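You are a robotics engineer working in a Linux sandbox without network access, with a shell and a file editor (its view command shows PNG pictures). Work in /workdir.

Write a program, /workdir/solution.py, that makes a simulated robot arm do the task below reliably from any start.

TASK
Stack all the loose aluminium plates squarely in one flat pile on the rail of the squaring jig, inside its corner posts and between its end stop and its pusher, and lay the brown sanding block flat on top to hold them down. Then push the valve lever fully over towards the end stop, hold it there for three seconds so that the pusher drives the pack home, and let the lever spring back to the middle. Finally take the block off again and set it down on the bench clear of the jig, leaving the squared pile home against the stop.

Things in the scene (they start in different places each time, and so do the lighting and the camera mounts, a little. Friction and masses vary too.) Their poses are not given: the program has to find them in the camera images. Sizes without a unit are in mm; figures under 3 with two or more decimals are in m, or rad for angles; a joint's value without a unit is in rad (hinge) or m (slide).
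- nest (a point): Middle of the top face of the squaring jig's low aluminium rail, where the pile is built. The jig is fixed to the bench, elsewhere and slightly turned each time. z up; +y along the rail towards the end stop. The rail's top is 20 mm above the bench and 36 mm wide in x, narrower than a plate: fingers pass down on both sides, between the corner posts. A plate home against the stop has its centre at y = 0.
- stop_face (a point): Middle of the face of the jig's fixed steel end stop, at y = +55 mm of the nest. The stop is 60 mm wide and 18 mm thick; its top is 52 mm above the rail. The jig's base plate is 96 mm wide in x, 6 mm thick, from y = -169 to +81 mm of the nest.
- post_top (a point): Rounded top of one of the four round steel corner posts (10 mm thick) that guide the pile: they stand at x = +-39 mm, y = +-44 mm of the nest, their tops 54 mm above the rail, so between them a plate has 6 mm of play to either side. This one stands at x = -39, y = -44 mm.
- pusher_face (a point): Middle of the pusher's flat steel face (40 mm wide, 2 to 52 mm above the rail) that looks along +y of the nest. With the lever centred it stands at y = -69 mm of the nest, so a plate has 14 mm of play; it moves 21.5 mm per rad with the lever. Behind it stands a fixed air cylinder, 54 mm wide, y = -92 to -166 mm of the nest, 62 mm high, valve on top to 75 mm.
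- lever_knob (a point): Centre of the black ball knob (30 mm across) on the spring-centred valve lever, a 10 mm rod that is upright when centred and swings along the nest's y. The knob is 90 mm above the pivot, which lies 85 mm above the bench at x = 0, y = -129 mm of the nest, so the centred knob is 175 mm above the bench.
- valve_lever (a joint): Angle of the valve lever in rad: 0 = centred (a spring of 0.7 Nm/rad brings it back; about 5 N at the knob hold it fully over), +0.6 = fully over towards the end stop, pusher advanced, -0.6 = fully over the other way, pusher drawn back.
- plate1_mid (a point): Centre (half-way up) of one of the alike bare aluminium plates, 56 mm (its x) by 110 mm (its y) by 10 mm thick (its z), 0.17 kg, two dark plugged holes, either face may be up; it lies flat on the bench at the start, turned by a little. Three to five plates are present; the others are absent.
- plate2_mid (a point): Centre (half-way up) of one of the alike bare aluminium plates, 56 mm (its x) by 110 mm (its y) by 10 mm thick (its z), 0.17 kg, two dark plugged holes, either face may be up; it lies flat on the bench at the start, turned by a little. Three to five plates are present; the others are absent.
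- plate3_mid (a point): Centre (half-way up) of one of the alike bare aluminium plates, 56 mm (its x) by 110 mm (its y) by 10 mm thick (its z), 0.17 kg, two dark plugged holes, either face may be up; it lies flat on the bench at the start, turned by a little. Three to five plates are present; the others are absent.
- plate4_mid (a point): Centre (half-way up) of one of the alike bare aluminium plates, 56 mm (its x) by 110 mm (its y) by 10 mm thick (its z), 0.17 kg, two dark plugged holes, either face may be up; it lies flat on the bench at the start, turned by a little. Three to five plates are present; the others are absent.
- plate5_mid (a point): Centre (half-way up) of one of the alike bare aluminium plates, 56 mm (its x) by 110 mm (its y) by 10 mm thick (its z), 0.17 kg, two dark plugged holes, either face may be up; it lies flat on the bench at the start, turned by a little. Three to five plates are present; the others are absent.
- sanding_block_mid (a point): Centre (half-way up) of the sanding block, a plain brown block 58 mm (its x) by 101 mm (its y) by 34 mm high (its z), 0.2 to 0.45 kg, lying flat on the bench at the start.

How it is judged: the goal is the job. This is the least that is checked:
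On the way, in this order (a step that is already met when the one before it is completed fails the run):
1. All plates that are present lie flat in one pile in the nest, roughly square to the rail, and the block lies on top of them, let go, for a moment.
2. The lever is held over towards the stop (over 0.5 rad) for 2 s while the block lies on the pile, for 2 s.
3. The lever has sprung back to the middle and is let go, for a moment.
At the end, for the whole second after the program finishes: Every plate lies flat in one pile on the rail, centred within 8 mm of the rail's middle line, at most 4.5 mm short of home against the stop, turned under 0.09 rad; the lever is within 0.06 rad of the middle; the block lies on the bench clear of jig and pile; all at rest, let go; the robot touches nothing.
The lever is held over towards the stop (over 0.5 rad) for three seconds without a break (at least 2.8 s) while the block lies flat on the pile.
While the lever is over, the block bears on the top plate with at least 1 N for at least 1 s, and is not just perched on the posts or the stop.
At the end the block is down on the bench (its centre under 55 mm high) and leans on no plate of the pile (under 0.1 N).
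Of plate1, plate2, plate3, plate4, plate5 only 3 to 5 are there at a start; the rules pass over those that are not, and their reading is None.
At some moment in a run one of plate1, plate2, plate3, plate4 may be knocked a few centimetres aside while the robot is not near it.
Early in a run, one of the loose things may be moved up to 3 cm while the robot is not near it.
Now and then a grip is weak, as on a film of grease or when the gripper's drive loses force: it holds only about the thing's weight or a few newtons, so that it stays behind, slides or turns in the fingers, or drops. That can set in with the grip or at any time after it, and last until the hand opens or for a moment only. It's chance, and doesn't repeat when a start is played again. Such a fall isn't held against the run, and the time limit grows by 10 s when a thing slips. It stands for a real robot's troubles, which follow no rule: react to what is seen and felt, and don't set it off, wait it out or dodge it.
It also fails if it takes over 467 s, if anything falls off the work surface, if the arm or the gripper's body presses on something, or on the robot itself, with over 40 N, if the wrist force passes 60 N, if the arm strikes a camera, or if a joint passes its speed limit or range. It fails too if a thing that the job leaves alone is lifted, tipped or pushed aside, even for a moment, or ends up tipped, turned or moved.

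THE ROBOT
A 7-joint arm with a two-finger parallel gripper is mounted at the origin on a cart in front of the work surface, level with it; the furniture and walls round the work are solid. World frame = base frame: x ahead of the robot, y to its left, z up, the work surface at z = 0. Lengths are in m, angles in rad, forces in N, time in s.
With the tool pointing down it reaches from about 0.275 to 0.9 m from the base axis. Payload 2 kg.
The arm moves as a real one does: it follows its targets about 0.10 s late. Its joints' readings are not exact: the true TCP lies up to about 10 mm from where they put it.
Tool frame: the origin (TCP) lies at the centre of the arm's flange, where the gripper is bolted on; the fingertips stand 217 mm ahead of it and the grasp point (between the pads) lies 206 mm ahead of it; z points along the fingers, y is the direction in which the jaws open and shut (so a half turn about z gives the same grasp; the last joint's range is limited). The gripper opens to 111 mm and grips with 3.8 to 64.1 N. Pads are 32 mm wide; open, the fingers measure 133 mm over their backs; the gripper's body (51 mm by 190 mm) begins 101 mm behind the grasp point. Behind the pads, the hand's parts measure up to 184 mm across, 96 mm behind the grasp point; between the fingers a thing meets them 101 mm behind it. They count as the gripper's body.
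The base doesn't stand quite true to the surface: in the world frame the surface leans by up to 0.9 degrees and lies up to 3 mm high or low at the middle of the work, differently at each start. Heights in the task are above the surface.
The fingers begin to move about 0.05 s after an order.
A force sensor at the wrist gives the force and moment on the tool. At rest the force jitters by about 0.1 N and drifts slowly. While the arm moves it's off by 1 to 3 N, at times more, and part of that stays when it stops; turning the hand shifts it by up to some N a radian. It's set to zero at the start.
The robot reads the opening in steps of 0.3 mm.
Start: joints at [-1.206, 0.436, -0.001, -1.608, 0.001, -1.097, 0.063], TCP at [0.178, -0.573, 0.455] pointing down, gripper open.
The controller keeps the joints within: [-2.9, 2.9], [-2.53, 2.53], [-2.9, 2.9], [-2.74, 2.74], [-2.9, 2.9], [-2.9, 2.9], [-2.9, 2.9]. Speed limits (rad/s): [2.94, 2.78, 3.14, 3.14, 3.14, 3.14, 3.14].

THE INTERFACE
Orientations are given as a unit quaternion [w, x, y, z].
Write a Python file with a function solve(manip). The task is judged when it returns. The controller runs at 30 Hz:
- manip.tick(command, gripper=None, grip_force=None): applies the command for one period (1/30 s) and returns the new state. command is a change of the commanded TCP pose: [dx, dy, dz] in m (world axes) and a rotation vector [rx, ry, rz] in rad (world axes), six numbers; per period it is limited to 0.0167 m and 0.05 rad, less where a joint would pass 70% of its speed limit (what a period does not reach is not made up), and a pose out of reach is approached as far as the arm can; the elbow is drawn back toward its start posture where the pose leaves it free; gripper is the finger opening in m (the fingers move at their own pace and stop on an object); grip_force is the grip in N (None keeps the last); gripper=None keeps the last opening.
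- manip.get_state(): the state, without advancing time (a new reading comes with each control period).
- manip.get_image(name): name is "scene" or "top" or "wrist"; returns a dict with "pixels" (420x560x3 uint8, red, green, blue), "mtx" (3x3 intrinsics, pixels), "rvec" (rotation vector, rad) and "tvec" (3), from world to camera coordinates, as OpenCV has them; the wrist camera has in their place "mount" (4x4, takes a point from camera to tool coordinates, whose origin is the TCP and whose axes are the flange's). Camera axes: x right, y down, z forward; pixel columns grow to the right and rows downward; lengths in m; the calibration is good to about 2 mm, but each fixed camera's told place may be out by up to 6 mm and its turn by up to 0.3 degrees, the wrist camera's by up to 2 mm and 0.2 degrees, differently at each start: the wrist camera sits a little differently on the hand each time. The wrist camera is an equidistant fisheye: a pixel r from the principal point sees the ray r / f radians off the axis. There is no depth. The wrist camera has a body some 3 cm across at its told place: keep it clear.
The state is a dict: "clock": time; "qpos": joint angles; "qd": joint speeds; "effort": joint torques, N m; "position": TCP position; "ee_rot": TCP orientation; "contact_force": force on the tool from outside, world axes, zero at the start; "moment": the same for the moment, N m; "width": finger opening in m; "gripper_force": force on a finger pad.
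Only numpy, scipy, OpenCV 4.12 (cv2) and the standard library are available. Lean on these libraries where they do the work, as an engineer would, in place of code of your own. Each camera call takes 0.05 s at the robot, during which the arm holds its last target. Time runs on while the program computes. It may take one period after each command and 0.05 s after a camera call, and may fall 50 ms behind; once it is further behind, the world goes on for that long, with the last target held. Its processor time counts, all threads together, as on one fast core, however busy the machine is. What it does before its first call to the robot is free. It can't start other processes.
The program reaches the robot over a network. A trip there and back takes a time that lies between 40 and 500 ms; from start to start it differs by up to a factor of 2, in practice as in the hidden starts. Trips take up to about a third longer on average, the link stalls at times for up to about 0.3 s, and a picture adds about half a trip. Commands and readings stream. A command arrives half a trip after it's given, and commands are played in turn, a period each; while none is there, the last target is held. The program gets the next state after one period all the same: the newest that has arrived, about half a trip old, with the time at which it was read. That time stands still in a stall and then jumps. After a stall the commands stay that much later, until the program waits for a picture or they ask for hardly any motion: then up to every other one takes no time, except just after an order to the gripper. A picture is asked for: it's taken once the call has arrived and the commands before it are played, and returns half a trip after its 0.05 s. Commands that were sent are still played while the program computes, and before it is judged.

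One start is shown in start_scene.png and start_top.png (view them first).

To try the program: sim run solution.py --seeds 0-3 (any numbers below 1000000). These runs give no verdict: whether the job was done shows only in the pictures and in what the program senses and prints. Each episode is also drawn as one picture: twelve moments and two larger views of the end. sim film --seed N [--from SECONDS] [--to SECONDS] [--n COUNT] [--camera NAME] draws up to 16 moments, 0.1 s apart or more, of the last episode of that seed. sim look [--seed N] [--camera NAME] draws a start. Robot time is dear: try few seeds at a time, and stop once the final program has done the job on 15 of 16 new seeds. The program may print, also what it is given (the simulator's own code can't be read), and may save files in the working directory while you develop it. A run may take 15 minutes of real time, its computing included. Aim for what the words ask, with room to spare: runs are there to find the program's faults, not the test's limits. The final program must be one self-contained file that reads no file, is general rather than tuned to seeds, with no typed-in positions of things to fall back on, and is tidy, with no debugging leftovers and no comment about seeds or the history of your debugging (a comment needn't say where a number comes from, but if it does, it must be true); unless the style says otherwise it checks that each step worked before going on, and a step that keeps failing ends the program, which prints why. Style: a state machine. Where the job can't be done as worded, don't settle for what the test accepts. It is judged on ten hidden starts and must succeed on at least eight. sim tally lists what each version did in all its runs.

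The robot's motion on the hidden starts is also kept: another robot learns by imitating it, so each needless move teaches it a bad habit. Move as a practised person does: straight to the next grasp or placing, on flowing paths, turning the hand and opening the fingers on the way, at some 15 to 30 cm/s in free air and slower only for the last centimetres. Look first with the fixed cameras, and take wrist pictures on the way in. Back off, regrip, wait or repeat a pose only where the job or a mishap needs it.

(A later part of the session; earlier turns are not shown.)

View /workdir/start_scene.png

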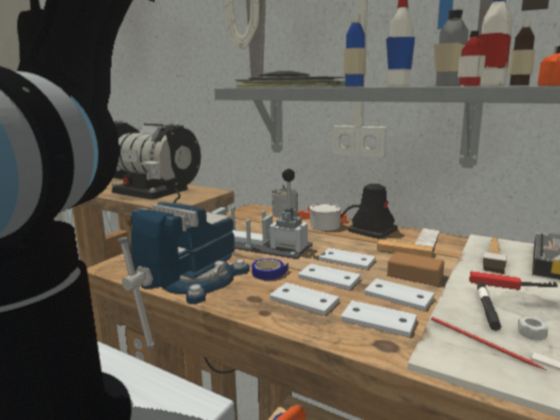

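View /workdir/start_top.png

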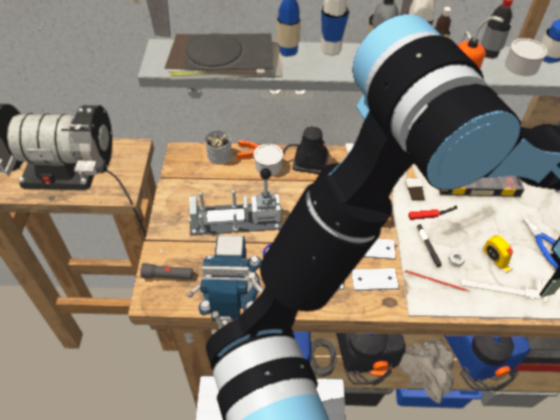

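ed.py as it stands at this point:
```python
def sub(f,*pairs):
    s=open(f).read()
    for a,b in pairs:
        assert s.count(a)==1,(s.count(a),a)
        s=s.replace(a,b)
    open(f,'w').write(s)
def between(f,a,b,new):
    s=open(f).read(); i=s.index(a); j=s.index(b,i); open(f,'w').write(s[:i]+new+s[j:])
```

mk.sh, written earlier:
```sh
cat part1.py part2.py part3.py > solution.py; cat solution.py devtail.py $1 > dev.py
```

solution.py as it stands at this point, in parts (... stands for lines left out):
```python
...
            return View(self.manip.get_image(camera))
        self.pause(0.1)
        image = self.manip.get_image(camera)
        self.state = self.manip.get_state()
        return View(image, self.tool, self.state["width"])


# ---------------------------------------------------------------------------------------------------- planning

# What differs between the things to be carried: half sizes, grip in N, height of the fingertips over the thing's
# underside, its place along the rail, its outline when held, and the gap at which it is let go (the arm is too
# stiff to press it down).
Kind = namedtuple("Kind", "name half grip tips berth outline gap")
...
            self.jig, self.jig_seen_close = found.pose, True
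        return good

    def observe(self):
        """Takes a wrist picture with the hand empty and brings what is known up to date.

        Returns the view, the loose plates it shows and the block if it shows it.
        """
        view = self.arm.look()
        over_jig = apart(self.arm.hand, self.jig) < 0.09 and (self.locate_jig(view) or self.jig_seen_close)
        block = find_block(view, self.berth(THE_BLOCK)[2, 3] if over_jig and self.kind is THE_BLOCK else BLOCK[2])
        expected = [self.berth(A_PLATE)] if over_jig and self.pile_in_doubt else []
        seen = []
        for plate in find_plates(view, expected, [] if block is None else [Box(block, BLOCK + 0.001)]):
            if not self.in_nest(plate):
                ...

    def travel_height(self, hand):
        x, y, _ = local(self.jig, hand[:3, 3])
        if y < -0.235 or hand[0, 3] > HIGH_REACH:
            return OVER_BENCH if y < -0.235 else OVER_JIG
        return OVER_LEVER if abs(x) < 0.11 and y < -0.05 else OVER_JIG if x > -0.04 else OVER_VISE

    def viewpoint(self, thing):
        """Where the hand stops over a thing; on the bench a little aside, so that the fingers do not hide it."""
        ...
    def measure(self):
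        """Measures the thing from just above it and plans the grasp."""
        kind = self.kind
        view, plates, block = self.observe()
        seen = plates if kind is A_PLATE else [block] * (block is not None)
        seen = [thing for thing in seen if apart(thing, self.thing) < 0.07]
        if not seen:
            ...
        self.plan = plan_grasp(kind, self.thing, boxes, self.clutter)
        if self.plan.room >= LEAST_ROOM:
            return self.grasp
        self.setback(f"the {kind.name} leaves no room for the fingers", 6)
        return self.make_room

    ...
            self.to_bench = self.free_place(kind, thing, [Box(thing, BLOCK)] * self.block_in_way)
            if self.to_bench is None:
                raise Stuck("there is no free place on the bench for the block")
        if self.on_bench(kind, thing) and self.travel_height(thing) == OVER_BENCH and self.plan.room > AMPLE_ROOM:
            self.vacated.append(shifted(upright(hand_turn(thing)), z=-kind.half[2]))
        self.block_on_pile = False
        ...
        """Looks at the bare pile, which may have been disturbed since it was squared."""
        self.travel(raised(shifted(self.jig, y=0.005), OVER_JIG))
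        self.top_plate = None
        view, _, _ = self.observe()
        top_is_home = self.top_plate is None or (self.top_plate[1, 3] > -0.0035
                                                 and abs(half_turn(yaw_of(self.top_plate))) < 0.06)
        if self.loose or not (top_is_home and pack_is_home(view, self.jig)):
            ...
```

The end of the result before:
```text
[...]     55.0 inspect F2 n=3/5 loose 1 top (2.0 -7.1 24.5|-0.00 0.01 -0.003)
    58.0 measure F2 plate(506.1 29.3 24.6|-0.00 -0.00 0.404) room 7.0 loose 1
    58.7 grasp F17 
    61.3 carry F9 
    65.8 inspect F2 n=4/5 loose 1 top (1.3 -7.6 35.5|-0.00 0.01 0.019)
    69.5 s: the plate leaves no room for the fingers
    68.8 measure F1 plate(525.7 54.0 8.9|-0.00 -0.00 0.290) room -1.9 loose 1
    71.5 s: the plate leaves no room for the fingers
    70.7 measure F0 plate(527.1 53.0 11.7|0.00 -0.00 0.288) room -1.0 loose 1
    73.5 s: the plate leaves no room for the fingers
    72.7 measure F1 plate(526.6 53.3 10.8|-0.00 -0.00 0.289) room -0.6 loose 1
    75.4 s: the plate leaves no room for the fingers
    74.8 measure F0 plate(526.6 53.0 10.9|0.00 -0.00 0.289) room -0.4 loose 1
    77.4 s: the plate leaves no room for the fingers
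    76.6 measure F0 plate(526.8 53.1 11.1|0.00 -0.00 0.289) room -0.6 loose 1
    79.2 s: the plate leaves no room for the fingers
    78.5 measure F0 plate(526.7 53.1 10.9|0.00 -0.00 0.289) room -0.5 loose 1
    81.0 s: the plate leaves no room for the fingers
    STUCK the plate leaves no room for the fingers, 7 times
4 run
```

```bash
cd /workdir; python3 - <<'E'
import pickle,cv2,numpy as np
t=[]
for f,tt in(('6090_1906',37.5),('6090_1906',67.8),('6090_1906',94),('5973_1763',46.2),('5923_1477',58.7),('5923_1477',69.5)):
    t.append(min(pickle.load(open('d/run_%s.pkl'%f,'rb'))[0],key=lambda p:abs(p[2]['clock']-tt))[1]['pixels'][...,::-1])
cv2.imwrite('m.png',np.vstack([np.hstack(t[:3]),np.hstack(t[3:])]))
E
```

View /workdir/m.png

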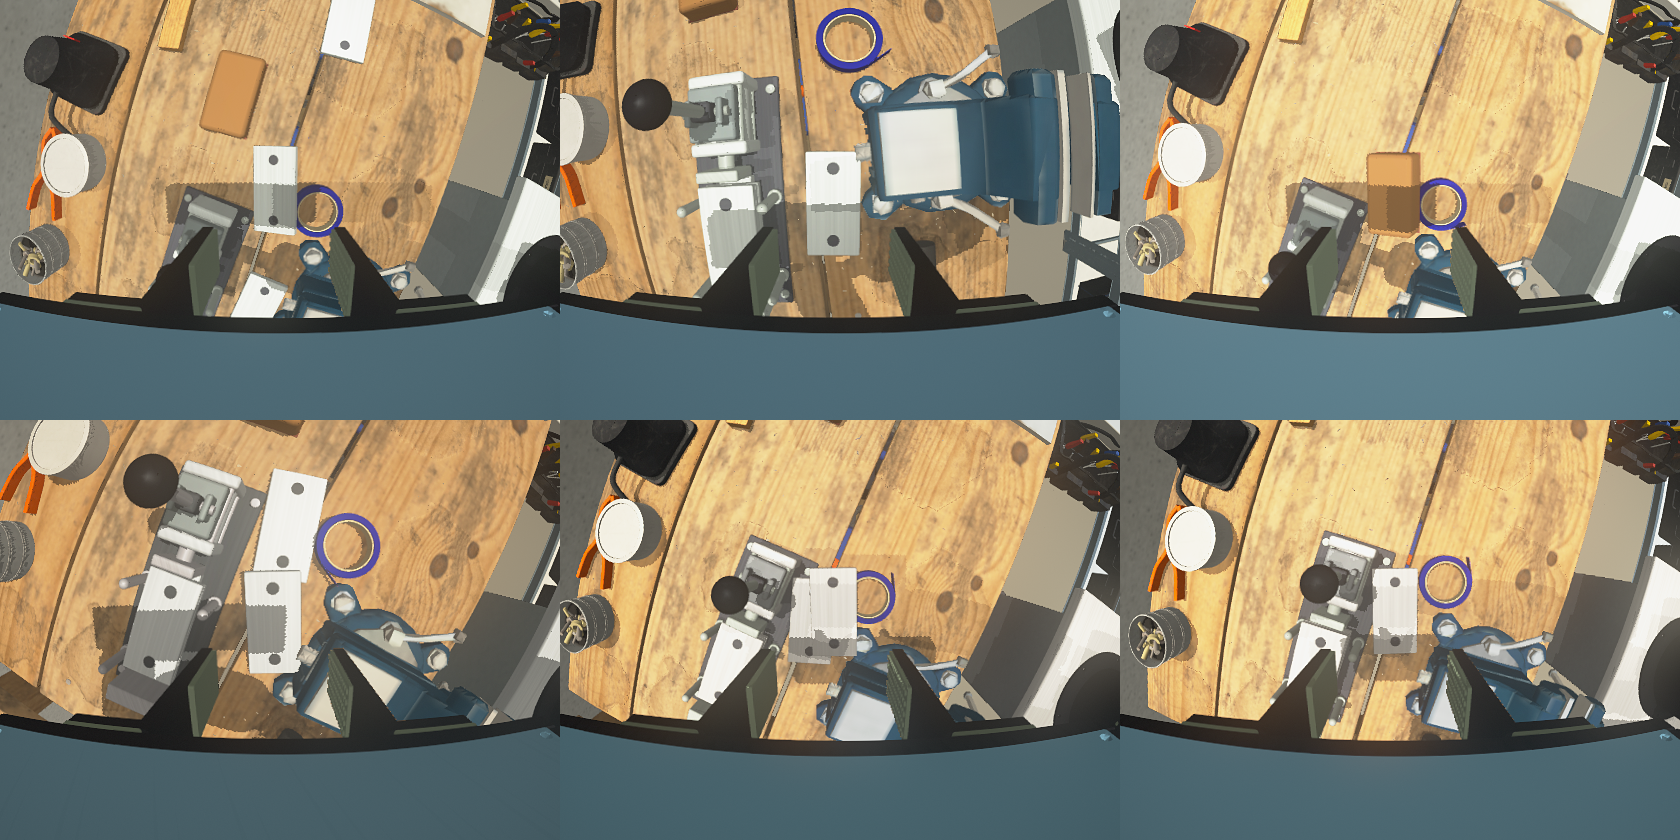

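```bash
cd /workdir; python3 - <<'E'
from ed import *
sub('part2.py',("""        self.state = self.manip.get_state()
        return View(image,""","""        self.state = self.manip.get_state()
        for _ in range(15):                             # in a stall the reading may be older than the picture
            if np.linalg.norm(self.hand[:3, 3] - self.target[:3, 3]) < 0.004:
                break
            self.step()
        else:
            self.target = self.hand
        return View(image,"""))
sub('part3.py',
("""        if y < -0.235 or hand[0, 3] > HIGH_REACH:
            return OVER_BENCH if y < -0.235 else OVER_JIG
        return OVER_LEVER if abs(x) < 0.11 and y < -0.05 else OVER_JIG if x > -0.04 else OVER_VISE
""","""        if y < -0.205:
            return OVER_BENCH
        if hand[0, 3] > HIGH_REACH or (x > -0.04 and y > -0.05):
            return OVER_JIG
        return OVER_LEVER if abs(x) < 0.11 and y < -0.05 else OVER_VISE
"""),
("self.travel_height(thing) == OVER_BENCH and","apart(thing, self.jig) > 0.24 and"),
("def observe(self):","def observe(self, expected=()):"),
("        Returns the view, the loose","        `expected` are likely poses of plates. Returns the view, the loose"),
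("        expected = [self.berth(A_PLATE)] if over_jig and self.pile_in_doubt else []\n","        if over_jig and self.pile_in_doubt:\n            expected = [self.berth(A_PLATE), *expected]\n"),
("        view, plates, block = self.observe()\n","        view, plates, block = self.observe([self.thing] if kind is A_PLATE and leans(self.thing) else [])\n"),
("        view, _, _ = self.observe()\n","        view, _, _ = self.observe([shifted(self.jig, y=-0.001, z=(2 * self.stacked - 1) * PLATE[2])])\n"),
('leaves no room for the fingers", 6)','leaves no room for the fingers", 8)'),
)
E
sh mk.sh; awk 'length>120{print FILENAME": "FNR": "length}' solution.py; python3 -m pyflakes solution.py; sed -n '/- planning/,$p' solution.py
```

```bash
cd /workdir; sim run dev.py --seeds 17-24 | grep -v " align F[0-9] \|drawn\|survey\|printed\|push_lever F1" | cut -c1-150
```

```text
solution.py: 516: 130
solution.py: 1120: 122
# ---------------------------------------------------------------------------------------------------- planning

# What differs between the things to be carried: half sizes, grip in N, height of the fingertips over the thing's
# underside, its place along the rail, its outline when held, and the gap at which it is let go (the arm is too
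# stiff to press it down).
Kind = namedtuple("Kind", "name half grip tips berth outline gap")
A_PLATE = Kind("plate", PLATE, 12.0, 0.003, -0.007, plate_face, 0.0025)
THE_BLOCK = Kind("block", BLOCK, 20.0, 0.015, -0.005, block_outline, 0.004)

Grasp = namedtuple("Grasp", "hand width room")

JAW_GAP = 0.007                                 # usual room between each pad and the thing
AMPLE_ROOM, LEAST_ROOM = 0.005, 0.0033          # about the fingers, for a grasp
SQUEEZE = 0.008                                 # the jaws are sent this much narrower than the thing
NEARLY_SHUT = 0.012                             # opening for sliding a thing with the fingertips
HOLD_TIME = 3.0
OVER_BENCH, OVER_JIG, OVER_VISE, OVER_LEVER = 0.085, 0.12, 0.15, 0.23      # travel heights of the fingertips
DETOUR = ((0.080, -0.20), (0.083, -0.085))      # corners of the way round the lever: out from the rail, and along it
HIGH_REACH, LOW_REACH = 0.635, 0.69             # limits in x, for a raised and a low hand, set by the wall shelf
CLUTTER_HEIGHT = 0.06                           # assumed for things of unknown shape
NO_CLUTTER = np.empty((0, 3))
BODY_POINTS = np.array(list(product(np.linspace(-0.095, 0.095, 11), (-0.026, 0.0, 0.026), (0.11, 0.13, 0.15, 0.17))))


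def raised(hand, height):
    """The pose made upright at another height."""
    return flat_pose((*hand[:2, 3], height), yaw_of(hand))


def upright(hand):
    return raised(hand, hand[2, 3])


def shifted(hand, x=0.0, y=0.0, z=0.0):
    return hand @ pose((x, y, z))


def leans(thing):
    return tilt_of(thing) > 0.07


def hand_turn(thing):
    """The thing's pose, turned by half if need be to keep the wrist well inside its range."""
    return thing if -0.8 < yaw_of(thing) < np.pi - 0.8 else thing @ flat_pose((0, 0, 0), np.pi)


def room_about(points, boxes, clutter):
    """Least distance from the points to the boxes and the clutter, negative inside a box."""
    least = np.inf
    for box in boxes:
        beyond = np.abs(local(box.pose, points)) - box.half
        least = min(least, np.min(np.linalg.norm(np.maximum(beyond, 0), axis=1) + np.minimum(beyond.max(axis=1), 0)))
    if len(clutter):
        least = min(least, cdist(points[points[:, 2] < CLUTTER_HEIGHT, :2], clutter[:, :2]).min(initial=np.inf))
    return least


def hand_points(width):
    """Points on the fingers and the gripper's body, in the hand frame."""
    side, back, y, up = np.array(list(product((-1, 1), (0, 0.5, 1), np.linspace(-PAD_HALF, PAD_HALF, 5),
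                                              np.r_[0.005, np.arange(0.0, 0.11, 0.01)]))).T
    return np.r_[np.c_[side * (width / 2 + back * (FINGER_THICK + FINGER_FLARE * up)), y, up], BODY_POINTS]


def plan_grasp(kind, thing, boxes, clutter=NO_CLUTTER):
    """The grasp across the thing that leaves the fingers most room, as near its middle as will do."""
    thing = hand_turn(thing if leans(thing) else upright(thing))
    best, lowest = None, thing[2, 3] - np.abs(thing[2, :3]) @ kind.half
    for along, gap in product((0.0, 0.01, -0.01), (JAW_GAP, 0.005, 0.0035)):
        width = 2 * (kind.half[0] + gap)
        hand, points = shifted(thing, y=along, z=kind.tips - kind.half[2]), hand_points(width)
        lift = max(0.0, lowest + A_PLATE.tips - apply(hand, points)[:, 2].min())    # off the bench, if the thing leans
        hand, purchase = shifted(hand, z=lift / hand[2, 2]), 2 * kind.half[2] - kind.tips - lift
        room = min(gap, purchase + 0.001, room_about(apply(hand, points), boxes, clutter))
        if best is None or room > best.room + 0.0003:
            best = Grasp(hand, width, room)
        if best.room > AMPLE_ROOM - 1e-6:
            break
    return best


def rim_of(kind, thing):
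    """Points round the thing's sides, just above its underside."""
    return apply(thing, PLATE_RIM[:, POINT] / PLATE * kind.half * [1, 1, -0.7])


def plan_slide(kind, thing, boxes, clutter, snags):
    """A hand pose just over a hemmed-in thing, and the shortest shift that gives it room for the fingers; or None."""
    rim, fingers = rim_of(kind, thing), hand_points(NEARLY_SHUT)
    top = shifted(upright(hand_turn(thing)), z=kind.half[2] + 0.0035 + PAD_HALF * tilt_of(thing))
    allowed = min(0.002, room_about(rim, boxes, clutter) - 0.0005)
    for distance, angle in product((0.012, 0.022, 0.032, 0.05, 0.08), np.radians([0, 180, 45, 135, 225, 315, 90, 270])):
        shift = distance * np.array([np.cos(angle + yaw_of(thing)), np.sin(angle + yaw_of(thing)), 0.0])
        steps = np.linspace(0.0, 1.0, 5)[:, None] * shift
        if (all(shift @ snag <= 0.3 * distance * np.linalg.norm(snag) for snag in snags)
                and thing[0, 3] + shift[0] < LOW_REACH
                and all(room_about(rim + step, boxes, clutter) > allowed for step in steps[1:])
                and plan_grasp(kind, pose(shift) @ thing, boxes, clutter).room > AMPLE_ROOM - 0.0001):
            for hand in top, hand_turn(top @ flat_pose((0, 0, 0), np.pi / 2)):
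                if all(room_about(apply(hand, fingers) + step, boxes, clutter) > LEAST_ROOM for step in steps):
                    return hand, shift
    return None


def reined_in(hand, height):
    """The hand at another height, drawn back to where it may rise past the shelf."""
    return flat_pose((min(hand[0, 3], HIGH_REACH), hand[1, 3], height), yaw_of(hand))


def route(jig, start, end, margin):
    """Legs from `start` to `end`, both at travel height, that keep the hand and its load off the lever and shelf."""
    def clear(hands):
        line = np.vstack([np.linspace(a[:3, 3], b[:3, 3], 40) for a, b in zip(hands, hands[1:])])
        x, y = np.abs(local(jig, line) - KNOB)[line[:, 2] < OVER_LEVER - 0.015, :2].T
        fingers, load = (x < 0.075 + margin) & (y < 0.038), (x < 0.05 + margin) & (y < 0.072)
        return not np.any(fingers | load)

    turned = any(apart(hand, jig) < 0.3 and abs(yaw_of(hand) - yaw_of(jig)) > 0.6 for hand in (start, end))
    first, second = (raised(shifted(jig, -out - margin, along), OVER_VISE) for out, along in DETOUR)
    inner_start, inner_end = (reined_in(hand, hand[2, 3]) for hand in (start, end))
    detours = [[first], [second], [first, second], [second, first]]
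    passes_vise = min(start[2, 3], end[2, 3]) < OVER_JIG - 0.01 and min(apart(start, jig), apart(end, jig)) < 0.16
    ways = [[inner_start, *corners, inner_end] for corners in (detours if passes_vise else [[], *detours])]
    ways = [way for way in ways if clear(way) and not turned]
    over = [inner_start, reined_in(start, OVER_LEVER), reined_in(end, OVER_LEVER), inner_end]
    if not (ways or clear(over)):
        raise Stuck("there is no way between the lever and the shelf")
    way = [start, *min(ways, key=lambda hands: sum(apart(a, b) for a, b in zip(hands, hands[1:])), default=over), end]
    hands = []
    for a, b in zip(way, way[1:]):
        low, high = sorted((a, b), key=lambda hand: hand[2, 3])
        if low[2, 3] < OVER_JIG - 0.01 and high[2, 3] == OVER_VISE:     # arch over, to be high beside the vise
            middle = (*(a[:2, 3] + b[:2, 3]) / 2, OVER_VISE - 0.008)
            hands.append(flat_pose(middle, (yaw_of(a) + yaw_of(b)) / 2))
        hands.append(b)
    return [(hand, FAST) for hand in hands]


# ---------------------------------------------------------------------------------------------------- the job

class Stuck(Exception):
    """A step keeps failing."""


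class Job:
    """The state machine: each state is a method that does one step, checks it, and returns the next state.

    survey -> choose -> approach -> measure -> grasp -> assign -> carry -> align -> place -> inspect -> choose ...
    With the block on the pile: push_lever -> check_squared -> grasp ... inspect -> review.
    Mishaps lead through make_room, slide_clear, recover and search back into the cycle.
    """

    def __init__(self, manip):
        self.arm = Arm(manip)
        self.setbacks = Counter()
        self.jig, self.jig_seen_close = None, False
        self.stock = None                       # middle of where the plates lay at first
        self.loose = []                         # plates that are not in the pile
        self.total, self.stacked = FEWEST_PLATES, 0
        self.top_plate = None                   # as last seen, in the frame of the nest
        self.pile_in_doubt = False              # a plate came down over the nest and has not been seen since
        self.block, self.block_on_pile = None, False
        self.held_over, self.squared = False, False
        self.vacated = []                       # places on the bench, away from the jig, from which things were taken
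        self.snags = []                         # where a thing was, and the shift by which it would not slide
        self.kind, self.thing = None, None      # what is being fetched, and its pose
        self.clutter, self.plan, self.slide, self.in_hand = NO_CLUTTER, None, None, None
        self.block_in_way = False
        self.to_bench = None                    # where the thing in the hand goes, if not on the pile
        self.last_seen = None                   # where to look first for something that went missing

    def run(self):
        state = self.survey
        while state is not None:
            state = state()

    def setback(self, what, allowed=4):
        print(f"{self.arm.state['clock']:.1f} s: {what}")
        self.setbacks[what] += 1
        if self.setbacks[what] > allowed:
            raise Stuck(f"{what}, {self.setbacks[what]} times")

    # ------------------------------------------------------------------------------------------------ what is known

    def berth(self, kind):
        """The pose of a thing laid on the pile."""
        return shifted(upright(self.jig), y=kind.berth, z=2 * PLATE[2] * self.stacked + kind.half[2])

    def destination(self):
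        return self.berth(self.kind) if self.to_bench is None else self.to_bench

    def free_place(self, kind, thing, shunned=()):
        """The nearest vacated place with room for the thing and the fingers, or None."""
        boxes = [*self.obstacles(thing), *shunned]
        places = [shifted(place, z=kind.half[2]) for place in self.vacated]
        places = [place for place in places if plan_grasp(kind, place, boxes).room > AMPLE_ROOM - 0.001
                  and room_about(rim_of(kind, place), boxes, NO_CLUTTER) > 0.008]
        return min(places, key=lambda place: apart(place, self.arm.target), default=None)

    def pile_boxes(self):
        height = 2 * PLATE[2] * self.stacked
        return moved(self.jig, [span((-0.030, 0.030), (-0.065, 0.055), (0.0, height))] if height else [])

    def obstacles(self, thing):
        things = [Box(plate, PLATE) for plate in self.loose] + [Box(self.block, BLOCK)] * (self.block is not None)
        return [box for box in things if box.pose is not thing] + moved(self.jig, [BASE, RAIL, LEVER, *JIG_UPRIGHTS])

    def snags_of(self, thing):
        return [shift for place, shift in self.snags if apart(place, thing) < 0.01]

    def forget(self, plate):
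        self.loose = [other for other in self.loose if other is not plate]

    def in_nest(self, thing):
        x, y, _ = local(self.jig, thing[:3, 3])
        return abs(x) < 0.045 and abs(y + 0.007) < 0.06

    def on_bench(self, kind, thing):
        return not leans(thing) and thing[2, 3] - kind.half[2] < self.jig[2, 3] - RAIL_HEIGHT + 0.008

    def level(self, kind, thing):
        """How many plates lie under a thing that sits flat and square in the nest; None if it does not."""
        x, y, z = local(self.jig, thing[:3, 3])
        under = (z - kind.half[2]) / (2 * PLATE[2])
        square = abs(half_turn(yaw_of(thing) - yaw_of(self.jig))) < 0.1 and not leans(thing)
        inside = abs(x) < 0.008 and abs(y + 0.007) < 0.064 - kind.half[1]
        return round(under) if square and inside and abs(under - round(under)) < 0.4 else None

    def locate_jig(self, view, boxes=()):
        boxes = [*boxes, *self.pile_boxes()] + [Box(self.block, BLOCK)] * self.block_on_pile
        if self.jig_seen_close:
            found = refit_jig(view, self.jig, doubt(0.003, 0.003, 0.004, 0.005, 0.01), (6, 3, 2), boxes)
        else:
            found = refit_jig(view, self.jig, doubt(0.015, 0.015, 0.01, 0.01, 0.05), (24, 12, 5, 2), boxes)
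        good = found.support > 0.55 and found.edges > 35
        if good:
            self.jig, self.jig_seen_close = found.pose, True
        return good

    def observe(self, expected=()):
        """Takes a wrist picture with the hand empty and brings what is known up to date.

        `expected` are likely poses of plates. Returns the view, the loose plates it shows and the block if it shows it.
        """
        view = self.arm.look()
        over_jig = apart(self.arm.hand, self.jig) < 0.09 and (self.locate_jig(view) or self.jig_seen_close)
        block = find_block(view, self.berth(THE_BLOCK)[2, 3] if over_jig and self.kind is THE_BLOCK else BLOCK[2])
        if over_jig and self.pile_in_doubt:
            expected = [self.berth(A_PLATE), *expected]
        seen = []
        for plate in find_plates(view, expected, [] if block is None else [Box(block, BLOCK + 0.001)]):
            if not self.in_nest(plate):
                seen.append(plate)
            elif over_jig:
                self.pile_in_doubt = False
                self.top_plate = np.linalg.inv(self.jig) @ plate
                under = self.level(A_PLATE, plate)
                if under in range(MOST_PLATES):
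                    self.stacked = under + 1
                else:
                    seen.append(plate)
                    self.stacked = min(self.stacked, max(0, int(self.top_plate[2, 3] / (2 * PLATE[2]))))

        def out_of_sight(old):
            holes = apply(old, HOLES)
            return apart(old, view.eye) > 0.16 or not view.shows(np.r_[holes + 0.01, holes - 0.01]).all()

        self.loose = seen + [old for old in self.loose
                             if out_of_sight(old) and all(apart(old, new) > 0.05 for new in seen)]
        self.total = min(MOST_PLATES, max(self.total, self.stacked + len(seen)))
        if block is not None and (over_jig or not self.in_nest(block)):
            self.block, self.block_on_pile = block, self.level(THE_BLOCK, block) == self.stacked
        return view, seen, block

    # ------------------------------------------------------------------------------------------------ moving

    def travel_height(self, hand):
        x, y, _ = local(self.jig, hand[:3, 3])
        if y < -0.205:
            return OVER_BENCH
        if hand[0, 3] > HIGH_REACH or (x > -0.04 and y > -0.05):
< truncated lines 284-337 >
...late)).room
            return (not self.in_nest(plate), room < LEAST_ROOM, len(self.snags_of(plate)), not leans(plate),
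                    apart(plate, self.arm.target))

        if self.loose or self.stacked < self.total:
            self.squared = False
            if not (self.block_on_pile or self.block_in_way):
                self.kind, self.thing = A_PLATE, min(self.loose, key=rank, default=None)
                return self.approach if self.loose else self.search
        elif self.block_on_pile and not self.squared:
            return self.push_lever
        self.kind, self.thing = THE_BLOCK, self.block
        return self.search if self.block is None else self.approach

    def approach(self):
        """Goes to a point over the thing, opening the fingers on the way."""
        if self.thing[0, 3] > LOW_REACH:
            raise Stuck(f"the {self.kind.name} lies too far under the shelf to be taken from above")
        self.travel(self.viewpoint(self.thing), self.open_width())
        return self.measure

    def measure(self):
        """Measures the thing from just above it and plans the grasp."""
        kind = self.kind
        view, plates, block = self.observe([self.thing] if kind is A_PLATE and leans(self.thing) else [])
        seen = plates if kind is A_PLATE else [block] * (block is not None)
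        seen = [thing for thing in seen if apart(thing, self.thing) < 0.07]
        if not seen:
            self.setback(f"the {kind.name} is not where it was")
            self.forget(self.thing)
            self.last_seen = self.thing
            return self.search
        if kind is THE_BLOCK and self.loose and not (self.block_on_pile or self.block_in_way):
            return self.choose
        nearest = min(seen, key=lambda thing: apart(thing, self.thing))
        uppermost = max((thing for thing in seen if apart(thing, nearest) < 0.05), key=lambda thing: thing[2, 3])
        strayed, self.thing = apart(uppermost, self.thing) > 0.02, uppermost
        if kind is A_PLATE and strayed and holes_show(view, self.thing).min() < 0.4:
            self.setback("the plate has moved and is partly hidden")
            return self.approach
        boxes, self.clutter = self.obstacles(self.thing), NO_CLUTTER
        if self.on_bench(kind, self.thing):
            under = apply(self.thing, (0, 0, -kind.half[2]))
            self.clutter = find_clutter(view, under, [*boxes, Box(self.thing, kind.half)])
        self.plan = plan_grasp(kind, self.thing, boxes, self.clutter)
        if self.plan.room >= LEAST_ROOM:
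            return self.grasp
        self.setback(f"the {kind.name} leaves no room for the fingers", 8)
        return self.make_room

    def make_room(self):
        """Picks a way to free a hemmed-in thing: move the block away, take other plates first, or slide it."""
        kind, thing, boxes = self.kind, self.thing, self.obstacles(self.thing)
        if kind is A_PLATE:
            if (plan_grasp(kind, thing, [box for box in boxes if box.pose is not self.block], self.clutter).room
                    > LEAST_ROOM and self.free_place(THE_BLOCK, self.block, [Box(self.block, BLOCK)]) is not None):
                self.block_in_way = True
                return self.choose
            if not self.in_nest(thing) and any(plan_grasp(kind, other, self.obstacles(other)).room > AMPLE_ROOM
                                               for other in self.loose if other is not thing):
                self.snags.append((thing, np.zeros(3)))
                return self.choose
        self.slide = plan_slide(kind, thing, boxes, self.clutter, self.snags_of(thing))
        if self.slide is not None and not self.in_nest(thing):
            return self.slide_clear
        self.snags.append((thing, np.zeros(3)))
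        return self.grasp if self.plan.room > LEAST_ROOM / 2 else self.choose

    def slide_clear(self):
        """Sets the fingertips lightly on a hemmed-in thing and draws it into the open."""
        arm, start, (top, shift) = self.arm, self.thing.copy(), self.slide
        if not self.lower(top, NEARLY_SHUT):
            self.back_off()
            return self.approach
        arm.pause(0.5)
        rest = arm.force
        for _ in range(150):
            arm.step(shifted(arm.target, z=-0.00007))
            if arm.force[2] - rest[2] > 2.5:
                arm.step(raised(arm.target, arm.hand[2, 3] - 0.0007))
                arm.glide([(pose(shift) @ arm.target, 0.03)], trouble=lambda: arm.force[2] - rest[2] > 30)
                self.thing[:3, 3] += shift
                break
        self.snags.append((start, shift))               # this only counts if the thing is found there again
        return self.approach

    def grasp(self):
        """Comes down round the thing and closes the fingers until they are felt to hold it."""
        arm, kind, rest = self.arm, self.kind, self.arm.force
        if not self.lower(self.plan.hand, self.plan.width, 0.013 if self.plan.room > AMPLE_ROOM else 0.035):
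            self.setback("the fingers met something")
            self.back_off()
            return self.approach
        # The arm stops a millimetre short; ask no more of it, or it will press the thing on the bench.
        arm.step(shifted(arm.target, z=0.001), 2 * kind.half[0] - SQUEEZE, kind.grip)
        deadline, eased = arm.state["clock"] + 2.0, False
        while arm.state["clock"] < deadline and not self.dropped():
            if arm.force[2] - rest[2] > 6 and not eased:
                arm.step(shifted(arm.target, z=0.002))
                eased = True
            if abs(arm.state["width"] - 2 * kind.half[0]) < 0.002 and arm.state["gripper_force"] > 0.6 * kind.grip:
                self.in_hand = pose((0.0, *local(arm.hand, self.thing[:3, 3])[1:]))
                return self.assign
            arm.step()
        self.setback(f"the grip on the {kind.name} did not take", 6)
        arm.pause(0.3, self.plan.width)
        return self.approach

    def assign(self):
        """Decides where the thing in the hand goes."""
        kind, thing = self.kind, self.thing
        self.to_bench = None
        if kind is THE_BLOCK and (self.squared or self.block_on_pile or self.block_in_way):
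            self.to_bench = self.free_place(kind, thing, [Box(thing, BLOCK)] * self.block_in_way)
            if self.to_bench is None:
                raise Stuck("there is no free place on the bench for the block")
        if self.on_bench(kind, thing) and apart(thing, self.jig) > 0.24 and self.plan.room > AMPLE_ROOM:
            self.vacated.append(shifted(upright(hand_turn(thing)), z=-kind.half[2]))
        self.block_on_pile = False
        self.forget(thing)
        return self.carry

    def carry(self):
        """Takes the thing to a point over its place."""
        place = self.destination()
        arrived = self.travel(raised(place, self.travel_height(place)), trouble=self.dropped)
        return self.align if arrived else self.recover

    def align(self):
        """Measures, in one picture, how the thing sits in the hand and where the jig is."""
        arm, kind = self.arm, self.kind
        view = arm.look()
        if self.dropped():
            return self.recover
        expected = arm.hand @ self.in_hand
        held = fit(view, kind.outline, expected, np.array([0.002, 0.006, 0.003, 0.02, 0.01, 0.01]), (6, 3, 2))
        if held.support < 0.65:
            loosely = np.array([0.002, 0.02, 0.01, 0.3, 0.1, 0.01])
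            held = max((fit(view, kind.outline, expected @ pose((0, slide, 0), (turn, 0, 0)), loosely, (12, 5, 2))
                        for slide, turn in product((0.0, -0.015, 0.015), (0.0, -0.3, 0.3))), key=by_support)
        highest = self.in_hand[2, 3] + 0.002            # a slip can only let the thing down
        self.in_hand = np.linalg.inv(arm.hand) @ held.pose
        self.in_hand[2, 3] = min(self.in_hand[2, 3], highest)
        if self.to_bench is not None:
            return self.place
        if held.support < 0.5 or abs(self.in_hand[1, 3]) > 0.013:
            self.setback(f"the {kind.name} has shifted in the fingers")
            self.to_bench = self.free_place(kind, self.block if kind is THE_BLOCK else None)
            return self.carry
        if not (self.locate_jig(view, [Box(held.pose, kind.half + 0.002)]) or self.jig_seen_close):
            self.setback("the wrist camera does not show the jig", 2)
            arm.glide([(shifted(arm.target, x=0.04, z=0.03), BRISK)])
            return self.align
        return self.place

    def place(self):
        """Lowers the thing onto its place and lets go."""
        arm, kind, place = self.arm, self.kind, self.destination()
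        goal = shifted(place, *([0.0, 0.0, kind.gap] - self.in_hand[:3, 3]))
        if not self.lower(goal, trouble=self.dropped):
            if self.dropped():
                return self.recover
            if arm.hand[2, 3] > goal[2, 3] + 0.005:
                self.setback(f"the {kind.name} met something above its place")
                self.back_off()
                return self.align
        arm.pause(0.07)
        arm.pause(0.17, self.open_width())
        self.last_seen, self.pile_in_doubt = place, kind is A_PLATE and self.to_bench is None
        self.block_in_way = False
        return self.inspect

    def inspect(self):
        """Rises from the thing just let go and sees that it lies as it should."""
        arm, kind, before = self.arm, self.kind, self.stacked
        height = self.travel_height(arm.target) + 0.045 * (kind is THE_BLOCK and self.to_bench is None)
        arm.glide([(raised(arm.target, height), BRISK)], blend=0.4)
        _, _, block = self.observe()
        if self.pile_in_doubt or (kind is THE_BLOCK and block is None):
            self.setback(f"the {kind.name} is not where it was put")
            return self.search
        self.last_seen = None
        if self.to_bench is None and not (self.block_on_pile or self.stacked > before):
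            self.setback(f"the {kind.name} does not sit on the pile")
        return self.review if self.squared and self.on_bench(THE_BLOCK, self.block) else self.choose

    def recover(self):
        """The thing has left the fingers: it stayed behind, or it fell on the way."""
        hand = self.arm.hand
        self.setback(f"the {self.kind.name} slipped from the fingers", 8)
        if apart(hand, self.thing) < 0.03:
            self.loose += [self.thing] * (self.kind is A_PLATE)
            return self.approach
        self.last_seen, self.pile_in_doubt = hand, self.kind is A_PLATE and apart(hand, self.jig) < 0.15
        return self.search

    def search(self):
        """Looks from high up for a thing that is missing: where it was last, then over the rest of the bench."""
        places = [self.last_seen] * (self.last_seen is not None) + [self.jig, shifted(self.jig, y=-0.16), self.stock]
        self.last_seen = None
        for place in places:
            end = reined_in(shifted(flat_pose(place[:3, 3], yaw_of(self.jig)), y=0.04), OVER_LEVER)
            self.travel(end, 0.1)
            _, _, block = self.observe()
            if block is not None if self.kind is THE_BLOCK else self.stacked + len(self.loose) >= self.total:
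                self.pile_in_doubt = False
                return self.choose
        self.setback(f"the {self.kind.name} cannot be found", 1)
        return self.choose if self.kind is A_PLATE and self.loose and not self.pile_in_doubt else self.search

    def push_lever(self):
        """Pushes the knob over with the sides of the closed fingers, holds it, and lets it come back."""
        arm, rest = self.arm, self.arm.force

        def behind_knob(angle, gap=0.0):
            knob = PIVOT + LEVER_LENGTH * np.array([0.0, np.sin(angle), np.cos(angle)])
            return flat_pose(apply(self.jig, knob - [0.0, KNOB_RADIUS + PAD_HALF + gap, 0.007]), yaw_of(self.jig))

        def push():
            return (rest - arm.force) @ self.jig[:3, 1]

        ready = behind_knob(0.0, 0.012)
        above = shifted(ready, z=0.045)
        ahead = shifted(above, y=0.11)
        legs = [(ahead, BRISK), (above, FAST), (ready, BRISK)]
        arm.glide(legs + [(behind_knob(angle), 0.09) for angle in np.linspace(0.0, LEVER_OVER - 0.04, 5)], 0.0, blend=0.4)
        for _ in range(50):                             # on until the lever's own stop is felt
            arm.step(shifted(arm.target, y=0.00015))
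            if push() > 9:
                arm.step(shifted(arm.target, y=local(arm.target, arm.hand[:3, 3])[1] + 0.001))
                break
        pushes, until = [], arm.state["clock"] + HOLD_TIME
        while arm.state["clock"] < until:
            arm.step()
            pushes.append(push())
        self.held_over = min(pushes) > 2.0 and local(behind_knob(0.52), arm.hand[:3, 3])[1] > 0
        legs = [(behind_knob(angle), BRISK) for angle in (0.4, 0.2, 0.0)]
        legs += [(ready, BRISK), (above, BRISK), (ahead, FAST), (self.viewpoint(self.block), BRISK)]
        arm.glide(legs, self.open_width(), blend=0.4, width_after=5)
        return self.check_squared

    def check_squared(self):
        """Sees that the lever is back in the middle and the pack is home, and plans the grasp of the block."""
        view, _, block = self.observe()
        if block is None or not self.block_on_pile:
            self.setback("the block does not sit on the pile")
            return self.search if block is None else self.choose
        knob = fit(view, knob_outline, self.jig, doubt(0.002, 0.01, 0.002, 0.001, 0.001), (12, 3))
        if knob.support < 0.6 or apart(knob.pose, self.jig) > 0.005:
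            self.setback("the lever is not back in the middle", 2)
            return self.push_lever
        if not (self.held_over and pack_is_home(view, self.jig)):
            self.setback("the pack was not driven home", 2)
            return self.push_lever
        self.squared, self.thing, self.plan = True, block, plan_grasp(THE_BLOCK, block, self.obstacles(block))
        return self.grasp

    def review(self):
        """Looks at the bare pile, which may have been disturbed since it was squared."""
        self.travel(raised(shifted(self.jig, y=0.005), OVER_JIG))
        self.top_plate = None
        view, _, _ = self.observe([shifted(self.jig, y=-0.001, z=(2 * self.stacked - 1) * PLATE[2])])
        top_is_home = self.top_plate is None or (self.top_plate[1, 3] > -0.0035
                                                 and abs(half_turn(yaw_of(self.top_plate))) < 0.06)
        if self.loose or not (top_is_home and pack_is_home(view, self.jig)):
            self.setback("the pile is no longer home", 1)
            self.squared = False
            return self.choose
        print(f"Done: {self.stacked} plates are squared against the stop and the block is back on the bench.")
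        return None


def solve(manip):
    try:
        Job(manip).run()
    except Stuck as reason:
        print(f"Giving up: {reason}.")
```

```text
seed 17: ran (104.51 s, 2.56 s of it while the program computed)
  peaks (forces smoothed over 0.04 s; joint_speed as a share of its limit): {'wrist_N': 26.16, 'joint_speed': 0.24}
    3.6 measure F3 plate(405.5 -265.1 5.9|0.00 -0.00 -0.119) room 7.0 loose 5
    7.3 s: the plate slipped from the fingers
    8.0 measure F1 plate(405.2 -262.4 7.0|0.00 -0.00 -0.118) room 7.0 loose 5
    11.6 s: the plate slipped from the fingers
    12.3 measure F2 plate(409.5 -260.8 7.3|0.00 -0.00 -0.102) room 7.0 loose 5
    19.9 inspect F3 n=1/5 loose 4 top (1.7 -6.8 6.4|-0.02 0.01 -0.002)
    23.6 measure F3 plate(618.3 -120.8 9.5|0.00 -0.00 -0.026) room 7.0 loose 4
    30.7 inspect F2 n=2/5 loose 3 top (1.0 -6.5 16.2|-0.02 0.01 -0.004)
    34.1 measure F2 plate(513.5 -121.8 8.5|0.00 -0.00 0.023) room 7.0 loose 3
    40.9 inspect F2 n=3/5 loose 2 top (1.3 -6.2 26.4|-0.02 0.01 -0.005)
    45.0 s: the plate leaves no room for the fingers
    44.3 measure F2 plate(356.7 -120.7 4.7|0.00 -0.00 -0.157) room 0.8 loose 2
    46.2 measure F3 plate(507.7 -255.9 8.1|0.00 -0.00 0.027) room 7.0 loose 2
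    53.4 inspect F2 n=4/5 loose 1 top (2.3 -5.9 36.2|-0.02 0.01 -0.003)
    57.9 s: the plate leaves no room for the fingers
    56.9 measure F3 plate(356.2 -121.5 6.5|0.00 -0.00 -0.158) room 0.8 loose 1
    57.9 slide_clear F27 
    62.7 approach F17 
    63.7 measure F3 plate(366.0 -124.8 6.7|0.00 -0.00 -0.167) room 5.7 loose 1
    70.6 inspect F3 n=5/5 loose 0 top (1.8 -5.8 46.3|-0.02 0.01 0.003)
    74.4 measure F2 block(609.0 -263.3 18.7|-0.00 -0.00 -0.107) room 7.0 loose 0
    81.4 inspect F3 n=5/5 loose 0 top (1.8 -5.8 46.3|-0.02 0.01 0.003) block(1.9 -4.2 67.8|-0.02 0.01 -0.003)
    98.5 inspect F3 n=5/5 loose 0 top (1.8 -5.8 46.3|-0.02 0.01 0.003) block(23.4 -273.3 -4.0|-0.02 0.02 0.027)
    Done: 5 plates are squared against the stop and the block is back on the bench.
    100.0 review F3 n=5/5 loose 0 top (1.9 -0.1 45.5|0.00 -0.00 0.007) block(23.3 -273.5 -3.3|-0.02 0.02 0.026)
seed 18: ran (78.53 s, 2.47 s of it while the program computed)
  peaks (forces smoothed over 0.04 s; joint_speed as a share of its limit): {'wrist_N': 13.33, 'joint_speed': 0.24}
    3.6 measure F1 plate(412.7 -260.4 8.2|-0.00 -0.00 0.061) room 7.0 loose 4
    11.7 inspect F3 n=1/4 loose 3 top (1.6 -8.5 6.5|-0.01 0.02 -0.000)
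    15.2 measure F3 plate(515.2 -119.3 11.0|0.00 -0.00 -0.162) room 7.0 loose 3
    22.1 inspect F3 n=2/4 loose 2 top (1.8 -6.4 16.2|-0.02 0.02 -0.004)
    25.7 measure F3 plate(410.9 -124.4 7.7|-0.00 -0.00 0.018) room 7.0 loose 2
    32.8 inspect F3 n=3/4 loose 1 top (2.0 -7.1 26.0|-0.02 0.02 -0.008)
    36.8 measure F2 plate(515.3 -254.8 10.0|-0.00 -0.00 0.037) room 7.0 loose 1
    44.2 inspect F3 n=4/4 loose 0 top (2.6 -6.3 36.2|-0.02 0.02 -0.004)
    48.1 measure F1 block(607.8 -258.6 23.2|-0.00 -0.00 0.006) room 7.0 loose 0
    55.3 inspect F4 n=4/4 loose 0 top (2.6 -6.3 36.2|-0.02 0.02 -0.004) block(2.7 -4.0 57.2|-0.02 0.02 -0.003)
    72.4 inspect F2 n=4/4 loose 0 top (2.6 -6.3 36.2|-0.02 0.02 -0.004) block(-34.6 -308.9 -0.7|-0.02 0.03 -0.029)
    Done: 4 plates are squared against the stop and the block is back on the bench.
    74.0 review F4 n=4/4 loose 0 top (3.1 0.5 35.0|-0.00 -0.00 -0.001) block(-33.8 -308.2 0.3|-0.02 0.03 -0.029)
seed 19: ran (71.02 s, 1.69 s of it while the program computed)
  peaks (forces smoothed over 0.04 s; joint_speed as a share of its limit): {'wrist_N': 16.08, 'joint_speed': 0.27}
    3.7 measure F3 plate(510.0 -261.8 5.9|0.00 -0.00 -0.037) room 7.0 loose 3
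    11.3 inspect F3 n=1/3 loose 2 top (-0.6 -8.1 4.9|0.01 -0.00 -0.004)
    14.8 measure F2 plate(481.3 -138.4 4.9|0.00 -0.00 0.086) room 7.0 loose 2
    21.9 inspect F2 n=2/3 loose 1 top (1.7 -7.8 17.0|0.01 0.00 -0.008)
    26.1 measure F2 plate(608.7 -266.6 6.9|-0.00 -0.00 -0.023) room 7.0 loose 1
    33.3 inspect F2 n=3/3 loose 0 top (1.7 -7.0 27.0|0.00 0.01 -0.004)
    37.0 measure F2 block(617.2 -122.6 19.8|-0.01 -0.00 0.134) room 7.0 loose 0
    40.3 s: the block slipped from the fingers
    41.1 measure F1 block(617.7 -122.0 22.9|-0.01 -0.00 0.135) room 7.0 loose 0
    47.7 inspect F4 n=3/3 loose 0 top (1.7 -7.0 27.0|0.00 0.01 -0.004) block(1.5 -6.2 46.9|-0.02 0.02 -0.003)
    64.9 inspect F4 n=3/3 loose 0 top (1.7 -7.0 27.0|0.00 0.01 -0.004) block(67.2 -304.7 -4.2|-0.01 0.03 0.295)
    Done: 3 plates are squared against the stop and the block is back on the bench.
    66.3 review F3 n=3/3 loose 0 top (2.1 -0.2 25.3|-0.00 -0.00 0.004) block(67.0 -304.5 -3.4|-0.02 0.03 0.295)
seed 20: ran (72.35 s, 1.87 s of it while the program computed)
  peaks (forces smoothed over 0.04 s; joint_speed as a share of its limit): {'wrist_N': 14.0, 'joint_speed': 0.23}
    3.7 measure F2 plate(413.0 -123.7 8.3|-0.00 -0.00 0.144) room 7.0 loose 3
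    11.3 inspect F3 n=1/3 loose 2 top (1.2 -6.2 6.4|0.00 0.02 0.002)
    14.8 measure F2 plate(616.1 -122.0 11.4|-0.00 -0.00 -0.125) room 7.0 loose 2
    18.0 s: the plate slipped from the fingers
    18.6 measure F2 plate(612.4 -123.3 11.2|-0.00 -0.00 -0.124) room 7.0 loose 2
    21.6 s: the plate slipped from the fingers
    22.2 measure F2 plate(608.9 -122.4 10.7|-0.00 -0.00 -0.121) room 7.0 loose 2
    28.9 inspect F3 n=2/3 loose 1 top (1.9 -7.5 15.5|0.00 0.02 -0.000)
    33.1 measure F2 plate(497.3 -137.5 10.4|-0.00 -0.00 -0.141) room 7.0 loose 1
    39.6 inspect F2 n=3/3 loose 0 top (1.7 -6.6 25.2|0.00 0.02 -0.001)
    43.4 measure F3 block(611.4 -259.8 24.1|-0.00 -0.00 -0.073) room 7.0 loose 0
    50.1 inspect F3 n=3/3 loose 0 top (1.7 -6.6 25.2|0.00 0.02 -0.001) block(3.0 -5.9 47.3|-0.00 0.02 -0.002)
    66.8 inspect F3 n=3/3 loose 0 top (1.7 -6.6 25.2|0.00 0.02 -0.001) block(21.1 -290.8 -3.7|-0.00 0.03 -0.113)
    Done: 3 plates are squared against the stop and the block is back on the bench.
    68.0 review F3 n=3/3 loose 0 top (1.7 -0.6 25.3|-0.00 -0.00 -0.000) block(21.3 -290.3 -3.3|-0.00 0.03 -0.112)
seed 21: ran (83.66 s, 1.85 s of it while the program computed)
  peaks (forces smoothed over 0.04 s; joint_speed as a share of its limit): {'wrist_N': 14.46, 'joint_speed': 0.24}
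    3.5 measure F2 plate(409.9 -257.8 11.6|-0.00 0.00 -0.138) room 7.0 loose 4
    10.9 inspect F2 n=1/4 loose 3 top (0.6 -7.1 4.9|0.00 -0.00 0.004)
    14.6 measure F1 plate(510.6 -126.5 10.3|-0.00 -0.00 -0.058) room 7.0 loose 3
    17.9 s: the plate slipped from the fingers
    18.5 measure F1 plate(508.5 -127.5 11.4|-0.00 0.00 -0.057) room 7.0 loose 3
    21.8 s: the plate slipped from the fingers
    22.4 measure F1 plate(506.6 -127.2 10.9|-0.00 0.00 -0.057) room 7.0 loose 3
    29.1 inspect F3 n=2/4 loose 2 top (0.6 -5.8 14.5|0.00 -0.00 0.001)
    32.7 measure F2 plate(415.7 -120.2 9.5|-0.00 0.00 0.056) room 7.0 loose 2
    39.4 inspect F3 n=3/4 loose 1 top (1.0 -6.8 25.3|-0.00 -0.00 -0.004)
    43.5 measure F2 plate(611.3 -260.3 9.9|-0.00 0.00 -0.168) room 7.0 loose 1
    50.7 inspect F3 n=4/4 loose 0 top (1.3 -6.6 34.8|0.00 -0.00 -0.000)
    54.2 measure F2 block(611.4 -124.4 22.2|-0.01 0.00 0.028) room 7.0 loose 0
    60.7 inspect F4 n=4/4 loose 0 top (1.3 -6.6 34.8|0.00 -0.00 -0.000) block(0.3 -4.7 58.0|-0.00 -0.00 0.001)
    77.9 inspect F4 n=4/4 loose 0 top (1.3 -6.6 34.8|0.00 -0.00 -0.000) block(44.0 -295.0 -2.3|-0.01 0.00 0.173)
    Done: 4 plates are squared against the stop and the block is back on the bench.
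    79.3 review F3 n=4/4 loose 0 top (1.3 -0.9 35.0|-0.00 -0.00 -0.001) block(44.1 -294.9 -2.4|-0.01 0.00 0.173)
seed 22: ran (67.98 s, 1.55 s of it while the program computed)
  peaks (forces smoothed over 0.04 s; joint_speed as a share of its limit): {'wrist_N': 14.12, 'joint_speed': 0.25}
    3.9 measure F2 plate(409.1 -120.0 5.2|-0.00 0.00 0.070) room 7.0 loose 3
    12.0 inspect F2 n=1/3 loose 2 top (0.7 -6.0 5.7|-0.00 0.01 0.006)
    15.7 measure F2 plate(610.8 -127.7 5.6|-0.00 0.00 -0.021) room 7.0 loose 2
    22.9 inspect F2 n=2/3 loose 1 top (1.5 -6.2 15.4|-0.00 0.01 0.001)
    26.4 measure F1 plate(510.3 -122.0 6.0|-0.00 -0.00 -0.154) room 7.0 loose 1
    33.2 inspect F2 n=3/3 loose 0 top (1.6 -6.3 25.6|-0.00 0.01 -0.002)
    37.2 measure F3 block(616.9 -260.3 17.4|-0.00 -0.00 0.065) room 7.0 loose 0
    44.3 inspect F4 n=3/3 loose 0 top (1.6 -6.3 25.6|-0.00 0.01 -0.002) block(1.7 -4.4 47.3|-0.01 0.01 0.002)
    61.9 inspect F3 n=3/3 loose 0 top (1.6 -6.3 25.6|-0.00 0.01 -0.002) block(33.8 -318.5 -3.0|-0.01 0.01 0.004)
    Done: 3 plates are squared against the stop and the block is back on the bench.
    63.4 review F3 n=3/3 loose 0 top (1.7 -0.7 25.1|-0.00 0.00 -0.000) block(33.5 -319.2 -3.6|-0.01 0.01 0.003)
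seed 23: ran (81.22 s, 2.12 s of it while the program computed)
  peaks (forces smoothed over 0.04 s; joint_speed as a share of its limit): {'wrist_N': 15.38, 'joint_speed': 0.24}
    3.8 measure F1 plate(410.4 -258.2 12.8|-0.00 -0.00 -0.063) room 7.0 loose 4
    12.5 inspect F2 n=1/4 loose 3 top (0.9 -6.3 5.3|-0.00 0.02 0.002)
    16.3 measure F2 plate(413.2 -121.0 10.6|-0.00 -0.00 0.070) room 7.0 loose 3
    23.6 inspect F3 n=2/4 loose 2 top (1.8 -7.4 15.1|-0.01 0.02 -0.003)
    27.8 measure F2 plate(607.1 -258.8 14.3|-0.00 -0.00 0.104) room 7.0 loose 2
    35.3 inspect F3 n=3/4 loose 1 top (2.3 -6.6 25.1|-0.01 0.02 -0.001)
    39.3 measure F2 plate(506.5 -260.8 13.7|-0.00 -0.00 -0.099) room 7.0 loose 1
    47.0 inspect F3 n=4/4 loose 0 top (2.7 -7.7 34.9|-0.01 0.02 -0.004)
    50.7 measure F3 block(617.6 -129.0 25.7|-0.00 -0.00 -0.086) room 7.0 loose 0
    57.6 inspect F4 n=4/4 loose 0 top (2.7 -7.7 34.9|-0.01 0.02 -0.004) block(2.3 -5.2 57.9|-0.01 0.02 -0.006)
    75.1 inspect F4 n=4/4 loose 0 top (2.7 -7.7 34.9|-0.01 0.02 -0.004) block(52.3 -302.4 -3.7|-0.01 0.02 0.055)
    Done: 4 plates are squared against the stop and the block is back on the bench.
    76.6 review F4 n=4/4 loose 0 top (3.1 0.4 35.2|-0.00 -0.00 -0.001) block(52.4 -302.6 -2.7|-0.01 0.02 0.055)
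seed 24: ran (69.53 s, 1.98 s of it while the program computed)
  peaks (forces smoothed over 0.04 s; joint_speed as a share of its limit): {'wrist_N': 13.18, 'joint_speed': 0.23}
    3.8 measure F2 plate(515.4 -272.3 5.7|-0.00 -0.00 -0.119) room 7.0 loose 3
    10.2 s: the wrist camera does not show the jig
    13.3 inspect F13 n=1/3 loose 2 top (1.6 -6.0 6.5|-0.01 0.02 0.005)
    17.0 measure F1 plate(509.6 -125.7 6.6|-0.00 -0.00 -0.037) room 7.0 loose 2
    24.0 inspect F2 n=2/3 loose 1 top (2.2 -5.9 17.1|-0.02 0.02 0.002)
    28.2 measure F3 plate(615.2 -264.4 6.6|-0.00 -0.00 -0.049) room 7.0 loose 1
    35.6 inspect F2 n=3/3 loose 0 top (2.8 -7.0 26.9|-0.02 0.02 0.004)
    39.2 measure F2 block(610.6 -122.5 18.9|-0.00 0.00 -0.141) room 7.0 loose 0
    46.0 inspect F3 n=3/3 loose 0 top (2.8 -7.0 26.9|-0.02 0.02 0.004) block(2.3 -3.7 47.3|-0.03 0.02 0.005)
    63.4 inspect F4 n=3/3 loose 0 top (2.8 -7.0 26.9|-0.02 0.02 0.004) block(21.0 -285.5 -3.3|-0.03 0.02 -0.128)
    Done: 3 plates are squared against the stop and the block is back on the bench.
    64.9 review F5 n=3/3 loose 0 top (2.0 0.3 26.3|-0.00 -0.00 -0.002) block(21.0 -285.1 -3.3|-0.02 0.02 -0.128)
8 run
```

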